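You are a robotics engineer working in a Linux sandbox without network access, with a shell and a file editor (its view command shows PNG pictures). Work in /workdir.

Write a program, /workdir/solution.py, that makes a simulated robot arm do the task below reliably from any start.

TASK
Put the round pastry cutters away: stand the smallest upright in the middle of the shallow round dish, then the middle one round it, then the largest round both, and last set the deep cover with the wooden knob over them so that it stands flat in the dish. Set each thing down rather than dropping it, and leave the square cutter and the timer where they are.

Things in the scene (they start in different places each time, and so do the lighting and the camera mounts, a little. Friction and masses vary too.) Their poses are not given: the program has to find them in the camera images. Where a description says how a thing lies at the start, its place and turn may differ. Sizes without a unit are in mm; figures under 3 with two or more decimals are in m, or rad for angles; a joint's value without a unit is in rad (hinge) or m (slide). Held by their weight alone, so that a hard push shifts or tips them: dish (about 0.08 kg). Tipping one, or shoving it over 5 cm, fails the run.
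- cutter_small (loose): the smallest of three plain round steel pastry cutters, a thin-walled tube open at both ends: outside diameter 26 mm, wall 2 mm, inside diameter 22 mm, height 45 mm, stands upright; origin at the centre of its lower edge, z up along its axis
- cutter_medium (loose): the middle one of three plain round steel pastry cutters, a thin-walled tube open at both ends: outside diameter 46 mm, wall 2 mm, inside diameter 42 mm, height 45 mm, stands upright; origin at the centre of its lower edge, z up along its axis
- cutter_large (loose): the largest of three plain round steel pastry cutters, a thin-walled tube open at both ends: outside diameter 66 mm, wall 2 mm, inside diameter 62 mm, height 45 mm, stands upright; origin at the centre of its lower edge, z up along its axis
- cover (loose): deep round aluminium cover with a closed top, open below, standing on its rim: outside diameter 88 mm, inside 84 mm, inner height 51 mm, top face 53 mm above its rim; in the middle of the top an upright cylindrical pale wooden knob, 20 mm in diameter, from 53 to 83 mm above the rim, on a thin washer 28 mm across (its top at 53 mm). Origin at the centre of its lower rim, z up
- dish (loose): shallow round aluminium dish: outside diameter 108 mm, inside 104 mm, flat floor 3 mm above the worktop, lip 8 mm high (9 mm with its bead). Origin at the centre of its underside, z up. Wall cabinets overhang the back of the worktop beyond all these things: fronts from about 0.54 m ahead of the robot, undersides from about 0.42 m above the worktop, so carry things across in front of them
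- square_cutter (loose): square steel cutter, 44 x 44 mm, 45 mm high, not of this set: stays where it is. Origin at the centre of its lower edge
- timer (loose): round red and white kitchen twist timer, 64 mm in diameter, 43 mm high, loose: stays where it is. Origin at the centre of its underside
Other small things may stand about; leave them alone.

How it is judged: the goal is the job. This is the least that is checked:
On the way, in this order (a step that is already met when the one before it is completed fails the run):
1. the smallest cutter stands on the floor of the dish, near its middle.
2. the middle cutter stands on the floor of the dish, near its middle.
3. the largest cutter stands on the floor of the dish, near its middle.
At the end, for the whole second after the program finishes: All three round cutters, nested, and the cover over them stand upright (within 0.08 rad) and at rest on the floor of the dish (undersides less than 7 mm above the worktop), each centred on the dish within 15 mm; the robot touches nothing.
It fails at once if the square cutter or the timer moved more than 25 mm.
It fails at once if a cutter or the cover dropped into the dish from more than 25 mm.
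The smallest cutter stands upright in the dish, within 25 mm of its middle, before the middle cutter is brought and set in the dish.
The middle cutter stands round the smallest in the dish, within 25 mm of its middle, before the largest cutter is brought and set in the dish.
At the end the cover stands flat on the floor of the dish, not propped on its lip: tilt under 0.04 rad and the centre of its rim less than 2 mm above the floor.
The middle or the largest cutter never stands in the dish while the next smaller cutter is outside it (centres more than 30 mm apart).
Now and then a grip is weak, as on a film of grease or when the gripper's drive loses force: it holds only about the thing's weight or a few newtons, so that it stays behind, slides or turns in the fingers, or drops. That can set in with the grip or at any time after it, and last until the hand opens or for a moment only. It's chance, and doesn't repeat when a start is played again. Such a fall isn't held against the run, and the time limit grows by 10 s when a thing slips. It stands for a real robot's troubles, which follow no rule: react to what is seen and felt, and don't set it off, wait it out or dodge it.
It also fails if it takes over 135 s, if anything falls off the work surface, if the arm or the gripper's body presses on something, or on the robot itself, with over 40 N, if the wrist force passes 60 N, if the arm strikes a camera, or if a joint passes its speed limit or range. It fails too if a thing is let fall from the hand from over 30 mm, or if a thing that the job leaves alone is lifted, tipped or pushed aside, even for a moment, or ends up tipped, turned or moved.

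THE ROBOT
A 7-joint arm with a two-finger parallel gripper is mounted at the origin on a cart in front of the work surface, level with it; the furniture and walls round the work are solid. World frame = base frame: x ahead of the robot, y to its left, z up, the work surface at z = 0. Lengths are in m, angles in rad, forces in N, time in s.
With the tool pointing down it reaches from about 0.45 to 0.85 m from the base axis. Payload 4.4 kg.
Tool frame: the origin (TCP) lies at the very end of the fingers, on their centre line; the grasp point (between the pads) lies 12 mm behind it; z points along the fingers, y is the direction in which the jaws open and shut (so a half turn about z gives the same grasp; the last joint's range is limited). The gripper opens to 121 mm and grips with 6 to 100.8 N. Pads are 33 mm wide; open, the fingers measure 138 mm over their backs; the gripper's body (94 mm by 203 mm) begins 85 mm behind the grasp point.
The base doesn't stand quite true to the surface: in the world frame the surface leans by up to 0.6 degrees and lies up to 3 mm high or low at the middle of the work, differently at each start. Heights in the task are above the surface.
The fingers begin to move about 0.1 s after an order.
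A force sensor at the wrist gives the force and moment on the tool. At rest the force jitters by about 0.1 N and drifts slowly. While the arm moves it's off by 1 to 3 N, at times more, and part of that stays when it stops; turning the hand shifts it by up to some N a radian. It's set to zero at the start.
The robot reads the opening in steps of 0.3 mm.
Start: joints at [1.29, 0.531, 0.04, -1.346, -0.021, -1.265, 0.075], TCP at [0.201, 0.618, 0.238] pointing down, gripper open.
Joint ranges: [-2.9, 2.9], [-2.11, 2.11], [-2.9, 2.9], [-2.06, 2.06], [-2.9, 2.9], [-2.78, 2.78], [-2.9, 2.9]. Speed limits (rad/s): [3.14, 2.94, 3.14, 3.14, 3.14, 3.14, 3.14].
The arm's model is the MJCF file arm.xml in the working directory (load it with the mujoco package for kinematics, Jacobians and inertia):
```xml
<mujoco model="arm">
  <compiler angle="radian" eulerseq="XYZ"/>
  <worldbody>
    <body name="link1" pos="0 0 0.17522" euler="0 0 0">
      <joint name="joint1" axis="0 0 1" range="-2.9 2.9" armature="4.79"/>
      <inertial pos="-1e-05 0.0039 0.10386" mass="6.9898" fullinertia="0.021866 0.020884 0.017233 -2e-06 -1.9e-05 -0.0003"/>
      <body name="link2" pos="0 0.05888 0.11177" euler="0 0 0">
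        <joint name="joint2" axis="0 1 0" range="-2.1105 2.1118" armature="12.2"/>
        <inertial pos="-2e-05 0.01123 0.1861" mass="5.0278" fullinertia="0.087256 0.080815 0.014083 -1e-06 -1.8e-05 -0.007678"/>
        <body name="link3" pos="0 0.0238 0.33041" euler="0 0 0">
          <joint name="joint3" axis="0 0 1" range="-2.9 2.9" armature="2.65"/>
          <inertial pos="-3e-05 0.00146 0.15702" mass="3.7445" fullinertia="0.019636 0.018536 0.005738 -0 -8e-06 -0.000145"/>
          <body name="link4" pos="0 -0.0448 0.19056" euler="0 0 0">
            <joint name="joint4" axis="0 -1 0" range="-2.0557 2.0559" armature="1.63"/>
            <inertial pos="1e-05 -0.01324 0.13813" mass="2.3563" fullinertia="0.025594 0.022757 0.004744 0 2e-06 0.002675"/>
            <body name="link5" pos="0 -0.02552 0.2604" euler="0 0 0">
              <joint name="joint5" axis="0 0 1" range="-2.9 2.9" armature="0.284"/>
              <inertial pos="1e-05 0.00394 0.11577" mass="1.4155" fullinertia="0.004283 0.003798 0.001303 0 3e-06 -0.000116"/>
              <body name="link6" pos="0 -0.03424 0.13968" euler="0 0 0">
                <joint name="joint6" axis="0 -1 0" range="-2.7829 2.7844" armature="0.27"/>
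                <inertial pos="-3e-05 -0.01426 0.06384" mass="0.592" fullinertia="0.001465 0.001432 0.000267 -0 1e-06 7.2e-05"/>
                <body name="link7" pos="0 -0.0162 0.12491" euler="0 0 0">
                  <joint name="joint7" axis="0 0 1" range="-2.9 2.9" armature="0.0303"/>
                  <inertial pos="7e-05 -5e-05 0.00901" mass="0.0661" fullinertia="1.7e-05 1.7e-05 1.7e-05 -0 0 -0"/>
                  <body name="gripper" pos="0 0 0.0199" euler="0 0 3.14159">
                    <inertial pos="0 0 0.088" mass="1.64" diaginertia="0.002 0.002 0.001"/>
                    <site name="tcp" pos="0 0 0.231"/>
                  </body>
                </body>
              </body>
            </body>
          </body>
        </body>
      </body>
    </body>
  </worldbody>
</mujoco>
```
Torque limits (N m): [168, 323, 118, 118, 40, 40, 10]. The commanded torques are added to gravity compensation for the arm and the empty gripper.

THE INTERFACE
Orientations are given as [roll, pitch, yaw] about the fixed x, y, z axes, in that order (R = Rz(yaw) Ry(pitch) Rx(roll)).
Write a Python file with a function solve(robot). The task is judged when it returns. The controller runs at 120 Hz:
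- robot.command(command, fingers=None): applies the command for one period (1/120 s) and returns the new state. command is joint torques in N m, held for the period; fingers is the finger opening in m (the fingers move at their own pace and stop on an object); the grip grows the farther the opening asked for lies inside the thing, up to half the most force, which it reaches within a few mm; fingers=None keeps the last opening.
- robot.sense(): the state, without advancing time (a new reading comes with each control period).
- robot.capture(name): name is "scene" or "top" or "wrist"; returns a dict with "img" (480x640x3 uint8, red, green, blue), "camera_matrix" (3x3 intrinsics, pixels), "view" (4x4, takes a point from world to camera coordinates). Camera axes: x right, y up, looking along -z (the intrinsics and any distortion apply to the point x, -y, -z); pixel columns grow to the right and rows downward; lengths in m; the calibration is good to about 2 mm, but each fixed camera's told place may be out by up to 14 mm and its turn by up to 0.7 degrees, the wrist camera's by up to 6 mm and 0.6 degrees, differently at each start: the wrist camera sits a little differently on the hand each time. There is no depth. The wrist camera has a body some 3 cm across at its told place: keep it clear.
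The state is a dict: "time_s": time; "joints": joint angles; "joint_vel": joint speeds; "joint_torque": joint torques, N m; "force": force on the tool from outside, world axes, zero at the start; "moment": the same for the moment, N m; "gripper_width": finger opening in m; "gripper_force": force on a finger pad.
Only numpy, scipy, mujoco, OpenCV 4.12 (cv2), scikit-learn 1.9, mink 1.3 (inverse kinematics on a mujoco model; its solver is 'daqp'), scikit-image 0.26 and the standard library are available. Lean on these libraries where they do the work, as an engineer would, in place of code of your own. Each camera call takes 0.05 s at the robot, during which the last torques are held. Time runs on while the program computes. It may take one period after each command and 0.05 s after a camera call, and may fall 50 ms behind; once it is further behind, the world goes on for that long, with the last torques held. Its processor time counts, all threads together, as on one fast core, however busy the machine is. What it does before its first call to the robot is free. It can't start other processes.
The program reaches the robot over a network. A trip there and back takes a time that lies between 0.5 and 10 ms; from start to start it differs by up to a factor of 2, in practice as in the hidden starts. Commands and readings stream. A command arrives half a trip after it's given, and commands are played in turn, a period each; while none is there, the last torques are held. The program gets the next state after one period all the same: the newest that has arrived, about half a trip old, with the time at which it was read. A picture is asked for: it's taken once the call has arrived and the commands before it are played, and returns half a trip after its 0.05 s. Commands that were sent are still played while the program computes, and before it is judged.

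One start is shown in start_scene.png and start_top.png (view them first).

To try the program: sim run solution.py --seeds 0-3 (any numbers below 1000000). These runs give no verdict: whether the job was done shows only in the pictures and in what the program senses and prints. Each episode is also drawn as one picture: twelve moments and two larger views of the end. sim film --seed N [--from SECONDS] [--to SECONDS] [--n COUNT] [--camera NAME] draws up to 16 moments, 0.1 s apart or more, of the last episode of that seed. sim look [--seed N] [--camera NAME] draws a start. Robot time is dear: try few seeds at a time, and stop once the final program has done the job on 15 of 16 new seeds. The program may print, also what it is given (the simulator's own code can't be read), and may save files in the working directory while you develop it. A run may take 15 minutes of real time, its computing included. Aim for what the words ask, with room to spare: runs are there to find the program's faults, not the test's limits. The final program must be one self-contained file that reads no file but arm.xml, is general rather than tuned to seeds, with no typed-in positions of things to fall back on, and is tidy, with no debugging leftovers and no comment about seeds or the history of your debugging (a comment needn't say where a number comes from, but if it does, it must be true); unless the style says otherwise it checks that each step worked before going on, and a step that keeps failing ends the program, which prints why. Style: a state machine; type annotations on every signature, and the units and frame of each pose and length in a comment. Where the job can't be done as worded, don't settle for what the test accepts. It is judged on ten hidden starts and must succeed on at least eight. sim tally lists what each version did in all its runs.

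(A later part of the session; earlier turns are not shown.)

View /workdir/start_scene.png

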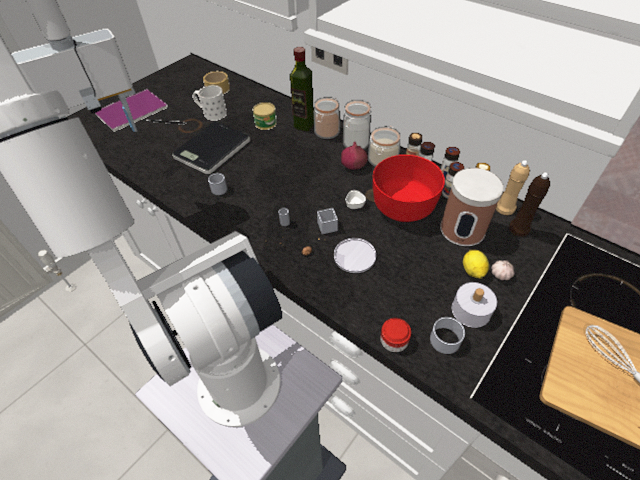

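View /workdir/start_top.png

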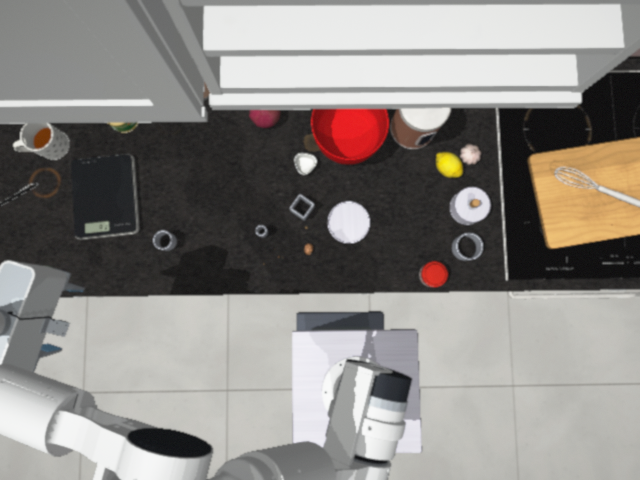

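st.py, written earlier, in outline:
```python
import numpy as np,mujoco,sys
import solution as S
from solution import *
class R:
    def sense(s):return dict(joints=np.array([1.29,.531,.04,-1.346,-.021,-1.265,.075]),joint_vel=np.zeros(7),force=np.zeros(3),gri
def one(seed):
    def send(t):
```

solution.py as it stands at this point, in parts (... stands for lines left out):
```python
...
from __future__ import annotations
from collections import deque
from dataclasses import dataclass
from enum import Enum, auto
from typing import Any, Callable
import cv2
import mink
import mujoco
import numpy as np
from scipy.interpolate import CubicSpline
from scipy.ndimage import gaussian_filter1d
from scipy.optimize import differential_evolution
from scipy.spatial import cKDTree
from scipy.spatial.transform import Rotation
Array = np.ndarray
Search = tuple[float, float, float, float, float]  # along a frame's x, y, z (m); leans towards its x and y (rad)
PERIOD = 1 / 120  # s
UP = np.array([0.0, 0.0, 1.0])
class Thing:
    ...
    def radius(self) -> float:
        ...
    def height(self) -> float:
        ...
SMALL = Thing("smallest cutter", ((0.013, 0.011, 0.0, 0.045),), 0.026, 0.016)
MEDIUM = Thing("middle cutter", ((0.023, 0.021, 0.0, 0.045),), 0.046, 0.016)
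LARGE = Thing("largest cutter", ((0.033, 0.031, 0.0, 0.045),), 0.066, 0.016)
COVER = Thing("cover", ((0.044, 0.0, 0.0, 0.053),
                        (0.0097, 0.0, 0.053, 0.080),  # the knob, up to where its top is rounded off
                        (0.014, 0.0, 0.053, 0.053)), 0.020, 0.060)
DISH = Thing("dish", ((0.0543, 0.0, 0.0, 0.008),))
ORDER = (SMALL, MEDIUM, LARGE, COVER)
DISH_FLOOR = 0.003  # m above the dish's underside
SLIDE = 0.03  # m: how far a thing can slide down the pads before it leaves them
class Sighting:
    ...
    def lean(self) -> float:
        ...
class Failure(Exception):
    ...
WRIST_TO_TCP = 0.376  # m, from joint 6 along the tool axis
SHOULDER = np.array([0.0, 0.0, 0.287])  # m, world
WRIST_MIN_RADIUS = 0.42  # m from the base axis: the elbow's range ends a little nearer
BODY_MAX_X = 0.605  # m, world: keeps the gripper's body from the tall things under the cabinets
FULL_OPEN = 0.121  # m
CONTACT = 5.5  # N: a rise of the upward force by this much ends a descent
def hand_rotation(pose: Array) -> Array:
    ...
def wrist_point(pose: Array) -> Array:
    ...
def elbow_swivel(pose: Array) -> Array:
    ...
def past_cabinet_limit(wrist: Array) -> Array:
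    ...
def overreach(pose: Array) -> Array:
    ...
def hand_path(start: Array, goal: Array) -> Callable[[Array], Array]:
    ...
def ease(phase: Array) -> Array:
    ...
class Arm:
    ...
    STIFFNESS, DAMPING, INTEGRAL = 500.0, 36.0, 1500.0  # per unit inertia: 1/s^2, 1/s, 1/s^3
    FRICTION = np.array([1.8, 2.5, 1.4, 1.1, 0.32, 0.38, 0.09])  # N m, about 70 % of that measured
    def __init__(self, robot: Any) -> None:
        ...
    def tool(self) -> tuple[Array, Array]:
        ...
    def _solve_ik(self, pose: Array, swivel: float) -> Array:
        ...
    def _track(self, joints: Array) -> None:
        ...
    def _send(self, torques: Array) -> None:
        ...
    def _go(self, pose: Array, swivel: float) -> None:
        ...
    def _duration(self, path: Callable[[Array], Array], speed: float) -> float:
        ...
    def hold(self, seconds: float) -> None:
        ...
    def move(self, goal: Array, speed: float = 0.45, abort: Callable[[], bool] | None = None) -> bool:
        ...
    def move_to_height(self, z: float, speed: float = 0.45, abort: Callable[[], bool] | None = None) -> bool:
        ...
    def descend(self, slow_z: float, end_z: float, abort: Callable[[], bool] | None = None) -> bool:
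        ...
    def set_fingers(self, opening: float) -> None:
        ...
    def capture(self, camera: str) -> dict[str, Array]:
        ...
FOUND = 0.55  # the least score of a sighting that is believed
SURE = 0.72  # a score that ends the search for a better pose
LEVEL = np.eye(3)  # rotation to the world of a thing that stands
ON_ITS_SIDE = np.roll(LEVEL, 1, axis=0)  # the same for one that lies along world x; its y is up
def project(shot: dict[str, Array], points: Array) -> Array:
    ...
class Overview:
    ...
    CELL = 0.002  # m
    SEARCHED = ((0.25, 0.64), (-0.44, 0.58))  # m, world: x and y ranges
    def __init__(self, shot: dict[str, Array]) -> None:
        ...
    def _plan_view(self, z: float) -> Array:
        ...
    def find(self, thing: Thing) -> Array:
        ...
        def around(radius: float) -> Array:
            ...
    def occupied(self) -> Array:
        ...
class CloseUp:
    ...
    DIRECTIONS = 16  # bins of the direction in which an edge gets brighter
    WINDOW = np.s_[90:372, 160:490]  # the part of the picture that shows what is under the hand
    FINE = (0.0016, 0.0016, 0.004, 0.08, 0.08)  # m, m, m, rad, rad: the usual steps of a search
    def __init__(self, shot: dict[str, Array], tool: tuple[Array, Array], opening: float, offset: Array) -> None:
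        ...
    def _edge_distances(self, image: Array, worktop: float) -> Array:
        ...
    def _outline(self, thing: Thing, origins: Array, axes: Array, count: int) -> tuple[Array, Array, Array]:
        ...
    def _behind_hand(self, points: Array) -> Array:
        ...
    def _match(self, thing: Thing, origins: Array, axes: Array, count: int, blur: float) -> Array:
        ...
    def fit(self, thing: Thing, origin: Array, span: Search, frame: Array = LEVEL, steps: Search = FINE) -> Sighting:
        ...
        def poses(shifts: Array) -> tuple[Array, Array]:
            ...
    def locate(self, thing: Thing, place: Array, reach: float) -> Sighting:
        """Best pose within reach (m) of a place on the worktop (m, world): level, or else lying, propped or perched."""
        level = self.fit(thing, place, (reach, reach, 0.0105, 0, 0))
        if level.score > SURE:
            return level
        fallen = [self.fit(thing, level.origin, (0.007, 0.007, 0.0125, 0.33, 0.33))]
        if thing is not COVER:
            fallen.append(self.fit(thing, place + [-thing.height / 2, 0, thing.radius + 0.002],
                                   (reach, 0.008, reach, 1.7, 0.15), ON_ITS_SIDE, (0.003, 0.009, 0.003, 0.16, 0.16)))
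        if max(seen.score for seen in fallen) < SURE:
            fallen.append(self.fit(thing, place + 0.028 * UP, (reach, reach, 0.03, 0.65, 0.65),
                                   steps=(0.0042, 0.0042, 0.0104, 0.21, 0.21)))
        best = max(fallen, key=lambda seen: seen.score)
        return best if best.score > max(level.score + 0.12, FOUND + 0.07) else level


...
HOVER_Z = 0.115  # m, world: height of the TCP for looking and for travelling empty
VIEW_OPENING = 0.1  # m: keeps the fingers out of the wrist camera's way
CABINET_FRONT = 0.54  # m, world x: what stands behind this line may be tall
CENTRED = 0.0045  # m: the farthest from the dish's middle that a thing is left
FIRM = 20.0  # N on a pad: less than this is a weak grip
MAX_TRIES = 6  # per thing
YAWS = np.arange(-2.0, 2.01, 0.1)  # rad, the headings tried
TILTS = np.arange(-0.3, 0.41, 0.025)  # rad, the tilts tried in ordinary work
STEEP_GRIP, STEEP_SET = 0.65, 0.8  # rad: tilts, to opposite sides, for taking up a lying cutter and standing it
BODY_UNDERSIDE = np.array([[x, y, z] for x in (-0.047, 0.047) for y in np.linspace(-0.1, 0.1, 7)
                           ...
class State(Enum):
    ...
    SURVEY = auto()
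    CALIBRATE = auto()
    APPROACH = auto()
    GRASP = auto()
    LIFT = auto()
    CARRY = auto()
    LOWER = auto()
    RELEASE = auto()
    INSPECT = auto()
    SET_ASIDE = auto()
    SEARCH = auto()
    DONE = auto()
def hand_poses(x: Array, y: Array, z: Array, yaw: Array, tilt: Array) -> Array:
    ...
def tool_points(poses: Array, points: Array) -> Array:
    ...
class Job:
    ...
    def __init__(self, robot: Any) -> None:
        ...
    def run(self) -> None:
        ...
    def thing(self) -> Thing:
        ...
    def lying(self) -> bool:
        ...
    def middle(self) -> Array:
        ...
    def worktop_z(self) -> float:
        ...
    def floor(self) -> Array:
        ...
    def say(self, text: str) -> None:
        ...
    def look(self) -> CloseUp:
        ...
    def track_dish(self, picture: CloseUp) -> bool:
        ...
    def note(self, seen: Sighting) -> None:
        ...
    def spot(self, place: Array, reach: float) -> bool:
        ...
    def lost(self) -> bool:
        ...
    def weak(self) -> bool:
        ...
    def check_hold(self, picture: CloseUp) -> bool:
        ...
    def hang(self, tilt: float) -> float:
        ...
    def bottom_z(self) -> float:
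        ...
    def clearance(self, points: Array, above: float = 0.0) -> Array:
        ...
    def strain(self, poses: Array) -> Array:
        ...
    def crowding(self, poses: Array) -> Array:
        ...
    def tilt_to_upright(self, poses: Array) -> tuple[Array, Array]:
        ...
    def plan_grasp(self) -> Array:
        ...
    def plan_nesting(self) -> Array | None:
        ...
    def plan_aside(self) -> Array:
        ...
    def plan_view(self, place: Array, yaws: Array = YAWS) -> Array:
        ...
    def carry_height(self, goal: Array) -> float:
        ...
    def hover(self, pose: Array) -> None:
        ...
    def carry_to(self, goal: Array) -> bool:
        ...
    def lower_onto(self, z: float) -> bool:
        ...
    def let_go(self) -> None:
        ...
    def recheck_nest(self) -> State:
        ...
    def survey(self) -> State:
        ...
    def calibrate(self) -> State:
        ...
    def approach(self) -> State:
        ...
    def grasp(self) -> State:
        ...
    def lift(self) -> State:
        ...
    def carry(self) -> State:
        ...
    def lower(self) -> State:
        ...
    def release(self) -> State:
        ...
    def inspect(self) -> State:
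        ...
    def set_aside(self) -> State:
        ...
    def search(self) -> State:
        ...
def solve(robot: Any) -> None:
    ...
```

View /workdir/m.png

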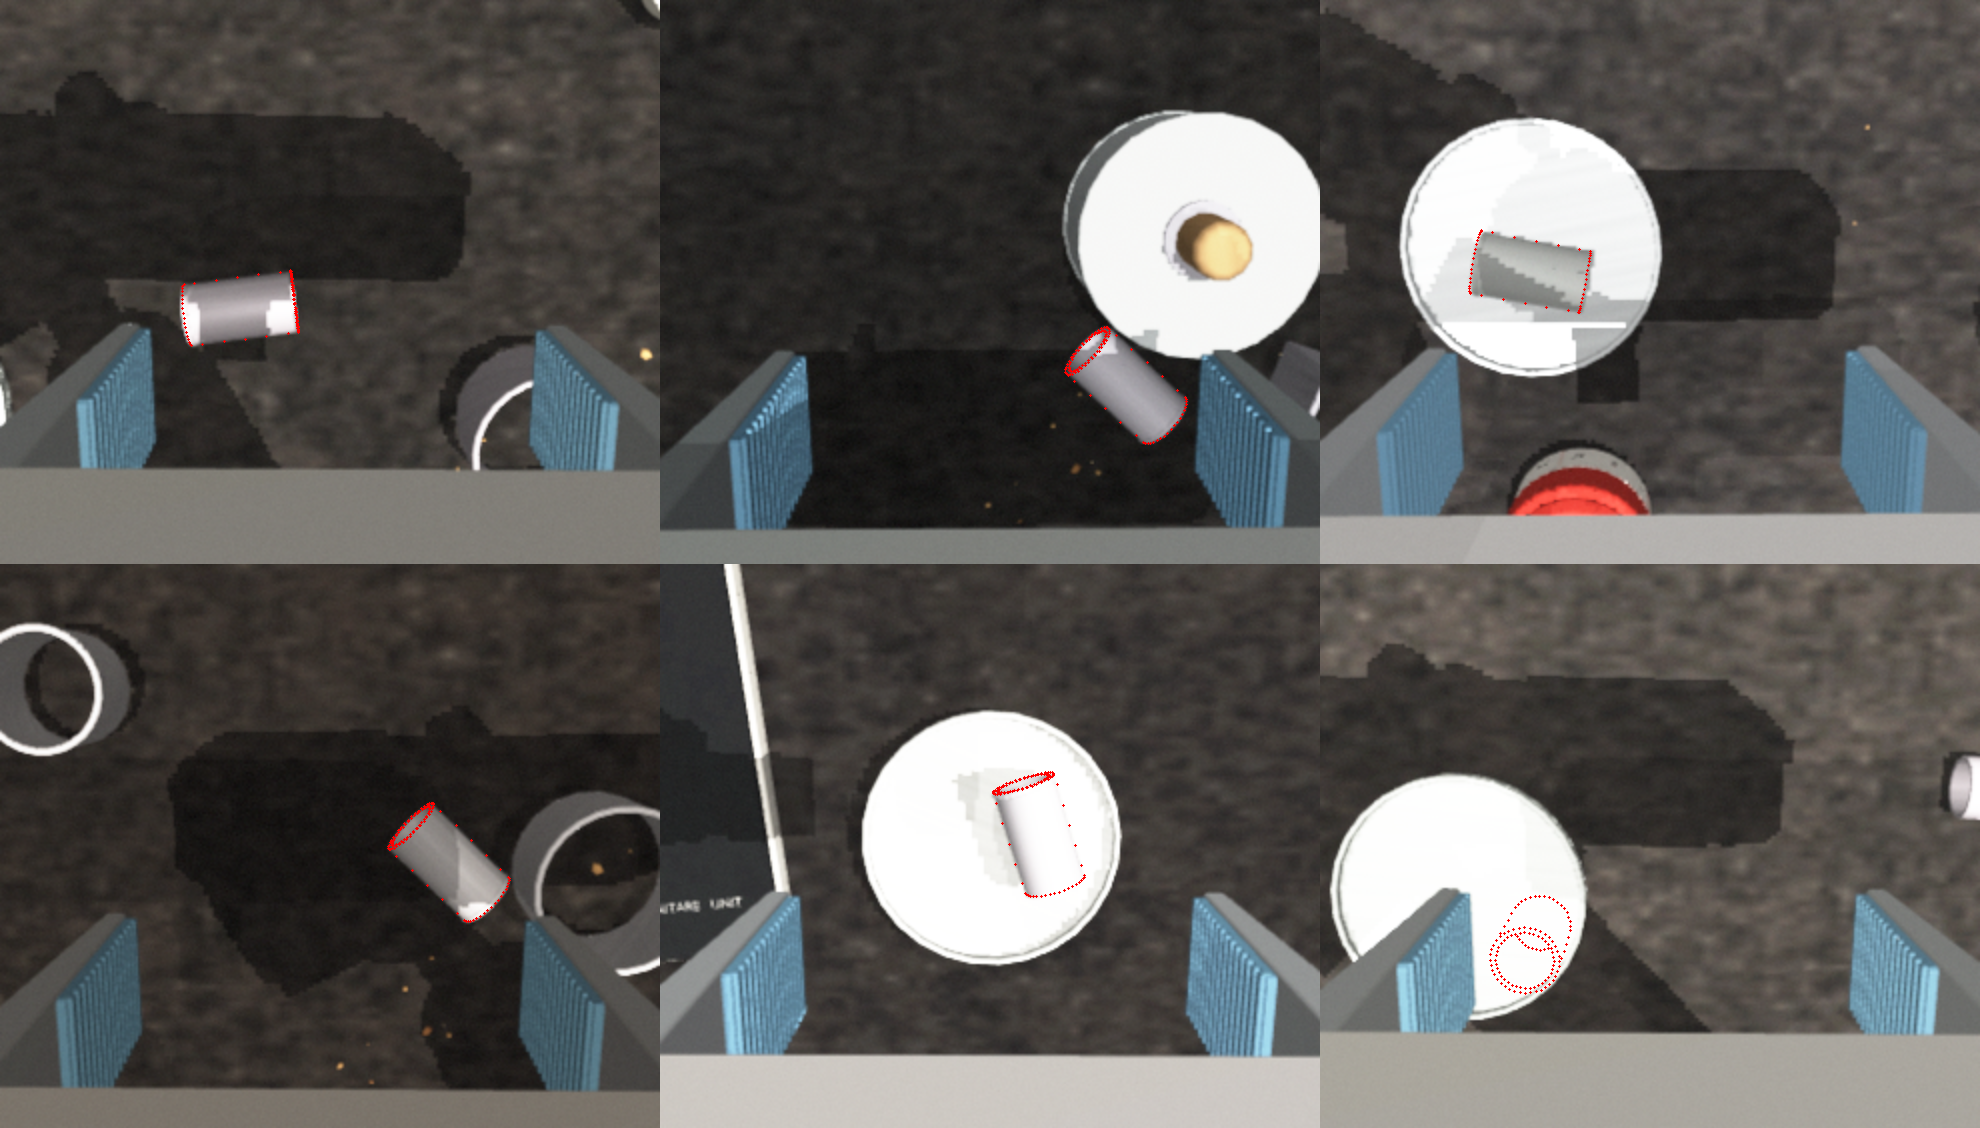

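```bash
cd /workdir; python - <<'E'
exec(open('ed.py').read())
between('        fallen = [self.fit','\n\n# ----','''        best = self.fit(thing, level.origin, (0.007, 0.007, 0.0125, 0.33, 0.33))
        if thing is not COVER:
            lying = self.fit(thing, place + [-thing.height / 2, 0, thing.radius + 0.002],
                             (reach, 0.008, reach, 1.7, 0.15), ON_ITS_SIDE, (0.003, 0.009, 0.003, 0.16, 0.16))
            best = lying if lying.score > max(SURE - 0.03, best.score) else best  # straight edges are easily mistaken
        if best.score < SURE:
            perched = self.fit(thing, place + 0.028 * UP, (reach, reach, 0.03, 0.65, 0.65),
                               steps=(0.0042, 0.0042, 0.0104, 0.21, 0.21))
            best = perched if perched.score > best.score else best
        return best if best.score > max(level.score + 0.12, FOUND + 0.07) else level
''')
save()
E
cat > st2.py <<'E'
import numpy as np,mujoco,sys,time
from solution import *
from st import R
def one(seed,lie=True):
    g=np.random.default_rng(seed);J=Job(R());A=J.arm;Q=[];E=[];C=[];B=[]
    def pos(rmin,xmax,rad,L):
        while 1:
            p=g.uniform([.32,-.32],[xmax,.5])
            if np.hypot(*p)>rmin and all(np.linalg.norm(p-q[:2])>rad+r+.03 for q,r in L):L.append((np.r_[p,0],rad));return np.r_[p,0]
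    L=[(np.array([.575,-.255]),.035),(np.array([.59,.13]),.03),(np.array([.685,.01]),.1),(np.array([.68,-.17]),.06),(np.array([.3,-.21]),.032)]
    pos(.42,.53,.03,L);a=np.linspace(0,7,80);J.clutter=np.vstack([q[:2]+r*k*np.c_[np.cos(a),np.sin(a)] for q,r in L for k in(.5,1)])
    J.origin[DISH]=pos(.42,.51,.054,L)
    for t in ORDER[::-1]:J.origin[t]=pos(.42,.5 if lie and t is SMALL else .57,t.radius,L)
    if lie:
        h=g.uniform(0,7);J.axis[SMALL]=np.array([np.cos(h),np.sin(h),0]);J.origin[SMALL]=J.origin[SMALL]+.013*UP-.0225*J.axis[SMALL]
    def send(t):
        A.state['joints']=A.joints;A.state['time_s']+=PERIOD;Q.append(A.joints);p,Rm=A.tool();E.append(np.linalg.norm(p-A.pose[:3])+.1*np.linalg.norm(Rm-hand_rotation(A.pose)))
        A.state['gripper_width']=max(A.fingers,J.thing.grip_width if J.nested<4 else 0)
        mujoco.mj_comPos(A.model,A.data);ax=-A.data.xaxis[5];o=A.data.xpos[6];cap=o+.105*ax
        C.append((max(cap[0],o[0]-.035*ax[0])+.037*np.sqrt(1-ax[0]**2))*(max(cap[2],o[2])>.38))
        if len(Q)%12==0:
            b=tool_points(A.pose[None],BODY_UNDERSIDE)[0];B.append(min([1]+[J.clearance(b[b[:,2]<h+.006],h-.002).min() for h in(.046,.053,.083) if (b[:,2]<h+.006).any()]))
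    A._send=send;J.look=lambda:None;J.spot=lambda *a:True;J.check_hold=lambda p:True;J.track_dish=lambda p:True;J.say=lambda t:None
    def lower(z):A.move_to_height(z+J.hang(A.pose[4]),.05);return True
    J.lower_onto=lower
    st=State.APPROACH;seq=''
    try:
      while J.nested<(1 if lie else 4):
        if st is State.INSPECT:J.origin[J.thing]=J.floor;J.nested+=1;st=State.APPROACH;continue
        seq+=st.name[0] if st in(State.SET_ASIDE,State.GRASP) else '';st=getattr(J,st.name.lower())()
    except Failure as e:seq+=str(e)
    Q=np.array(Q)
    return seq,[seed,A.state['time_s'],max(E),abs(np.diff(Q,axis=0)).max()*120,Q[:,3].min(),Q[:,5].max(),abs(Q[:,6]).max(),abs(Q[:,4]).max(),max(C),-min(B)]
if __name__=='__main__':
    from multiprocessing import Pool;import collections
    for lie in(True,False):
        o=Pool(4).starmap(one,[(s,lie) for s in range(80 if lie else 60)]);r=np.array([x[1] for x in o]);print(collections.Counter(x[0] for x in o))
        print('seed time ikerr speed q4 q6 q7 q5 capx -bodygap');print(r.min(0));print(np.median(r,0));print(r.max(0))
        for c in(2,3,8,9):print(c,r[np.argsort(-r[:,c])[:4]])
E
OMP_NUM_THREADS=1 python st2.py
```

```text
Counter({'GSGSG': 57, 'GSG': 23})
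seed time ikerr speed q4 q6 q7 q5 capx -bodygap
[ 0.    21.3    0.     1.605 -2.031 -0.706  1.249  0.494  0.494 -0.55 ]
[39.5   38.     0.     1.643 -2.031 -0.405  2.459  1.114  0.554 -0.049]
[ 79.     88.033   1.519 341.679  -1.839   1.059   2.805   2.875   0.582  -0.024]
2 [[ 59.     88.033   1.519 341.679  -2.031   1.059   2.607   2.875   0.582  -0.091]
 [ 63.     46.308   0.      1.817  -2.031  -0.355   2.165   0.909   0.543  -0.085]
 [ 56.     44.583   0.      1.769  -2.031  -0.436   2.589   1.03    0.562  -0.058]
 [ 47.     28.008   0.      1.711  -2.031  -0.404   2.635   1.183   0.564  -0.078]]
3 [[ 59.     88.033   1.519 341.679  -2.031   1.059   2.607   2.875   0.582  -0.091]
 [ 65.     31.35    0.      1.909  -2.031  -0.012   1.636   0.85    0.505  -0.112]
 [ 30.     45.392   0.      1.904  -2.031  -0.259   1.811   0.86    0.563  -0.037]
 [ 62.     40.192   0.      1.897  -2.031  -0.189   1.483   0.684   0.558  -0.044]]
8 [[ 59.     88.033   1.519 341.679  -2.031   1.059   2.607   2.875   0.582  -0.091]
 [ 33.     27.917   0.      1.61   -1.96   -0.537   2.592   1.612   0.578  -0.059]
 [ 53.     36.533   0.      1.606  -1.954  -0.617   2.759   1.36    0.574  -0.044]
 [ 10.     37.742   0.      1.608  -1.987  -0.601   2.749   1.393   0.571  -0.033]]
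9 [[76.    39.608  0.     1.63  -1.999 -0.638  2.718  1.006  0.557 -0.024]
 [67.    25.892  0.     1.61  -1.993 -0.624  2.552  1.591  0.558 -0.025]
 [64.    33.417  0.     1.653 -1.986 -0.386  2.614  1.683  0.512 -0.026]
 [44.    43.308  0.     1.617 -2.031 -0.36   2.557  0.842  0.558 -0.026]]
Counter({'GGGG': 60})
seed time ikerr speed q4 q6 q7 q5 capx -bodygap
[ 0.    43.05   0.     1.222 -2.031 -0.708  0.833  0.538  0.502 -1.   ]
[29.5   49.4    0.     1.605 -1.985 -0.5    1.204  0.9    0.556 -1.   ]
[59.    62.783  0.     1.632 -1.96  -0.331  2.003  1.423  0.57  -1.   ]
2 [[30.    53.892  0.     1.608 -2.031 -0.449  1.786  1.089  0.563 -1.   ]
 [44.    49.233  0.     1.604 -2.031 -0.463  1.199  1.178  0.569 -1.   ]
 [ 9.    44.792  0.     1.602 -1.981 -0.389  1.037  0.538  0.544 -1.   ]
 [28.    51.317  0.     1.599 -1.994 -0.356  1.164  0.74   0.552 -1.   ]]
3 [[53.    49.567  0.     1.632 -1.985 -0.542  1.205  0.608  0.529 -1.   ]
 [ 6.    55.925  0.     1.631 -1.984 -0.508  1.535  1.195  0.554 -1.   ]
 [59.    52.833  0.     1.624 -1.996 -0.493  1.484  0.771  0.561 -1.   ]
 [21.    58.117  0.     1.623 -1.987 -0.36   1.939  1.423  0.565 -1.   ]]
8 [[11.    54.975  0.     1.606 -2.017 -0.374  1.453  1.058  0.57  -1.   ]
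 [35.    62.283  0.     1.605 -1.984 -0.473  1.234  0.908  0.57  -1.   ]
 [39.    47.033  0.     1.608 -1.984 -0.413  0.974  0.932  0.569 -1.   ]
 [44.    49.233  0.     1.604 -2.031 -0.463  1.199  1.178  0.569 -1.   ]]
9 [[ 0.    45.758  0.     1.604 -1.966 -0.485  1.322  0.813  0.556 -1.   ]
 [ 1.    46.958  0.     1.603 -2.013 -0.393  0.989  1.104  0.562 -1.   ]
 [ 2.    56.033  0.     1.612 -1.984 -0.425  1.987  1.067  0.55  -1.   ]
 [ 3.    45.825  0.     1.459 -1.96  -0.607  1.047  0.814  0.562 -1.   ]]
numpy/_core/fromnumeric.py:3860: RuntimeWarning: Mean of empty slice.
  return _methods._mean(a, axis=axis, dtype=dtype,
numpy/_core/_methods.py:144: RuntimeWarning: invalid value encountered in scalar divide
  ret = ret.dtype.type(ret / rcount)
numpy/_core/fromnumeric.py:3860: RuntimeWarning: Mean of empty slice.
  return _methods._mean(a, axis=axis, dtype=dtype,
numpy/_core/_methods.py:144: RuntimeWarning: invalid value encountered in scalar divide
  ret = ret.dtype.type(ret / rcount)
numpy/_core/fromnumeric.py:3860: RuntimeWarning: Mean of empty slice.
  return _methods._mean(a, axis=axis, dtype=dtype,
numpy/_core/_methods.py:144: RuntimeWarning: invalid value encountered in scalar divide
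  ret = ret.dtype.type(ret / rcount)
numpy/_core/fromnumeric.py:3860: RuntimeWarning: Mean of empty slice.
  return _methods._mean(a, axis=axis, dtype=dtype,
numpy/_core/_methods.py:144: RuntimeWarning: invalid value encountered in scalar divide
  ret = ret.dtype.type(ret / rcount)
numpy/_core/fromnumeric.py:3860: RuntimeWarning: Mean of empty slice.
  return _methods._mean(a, axis=axis, dtype=dtype,
numpy/_core/_methods.py:144: RuntimeWarning: invalid value encountered in scalar divide
  ret = ret.dtype.type(ret / rcount)
numpy/_core/fromnumeric.py:3860: RuntimeWarning: Mean of empty slice.
  return _methods._mean(a, axis=axis, dtype=dtype,
numpy/_core/_methods.py:144: RuntimeWarning: invalid value encountered in scalar divide
  ret = ret.dtype.type(ret / rcount)
numpy/_core/fromnumeric.py:3860: RuntimeWarning: Mean of empty slice.
  return _methods._mean(a, axis=axis, dtype=dtype,
numpy/_core/_methods.py:144: RuntimeWarning: invalid value encountered in scalar divide
  ret = ret.dtype.type(ret / rcount)
numpy/_core/fromnumeric.py:3860: RuntimeWarning: Mean of empty slice.
  return _methods._mean(a, axis=axis, dtype=dtype,
numpy/_core/_methods.py:144: RuntimeWarning: invalid value encountered in scalar divide
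  ret = ret.dtype.type(ret / rcount)
```

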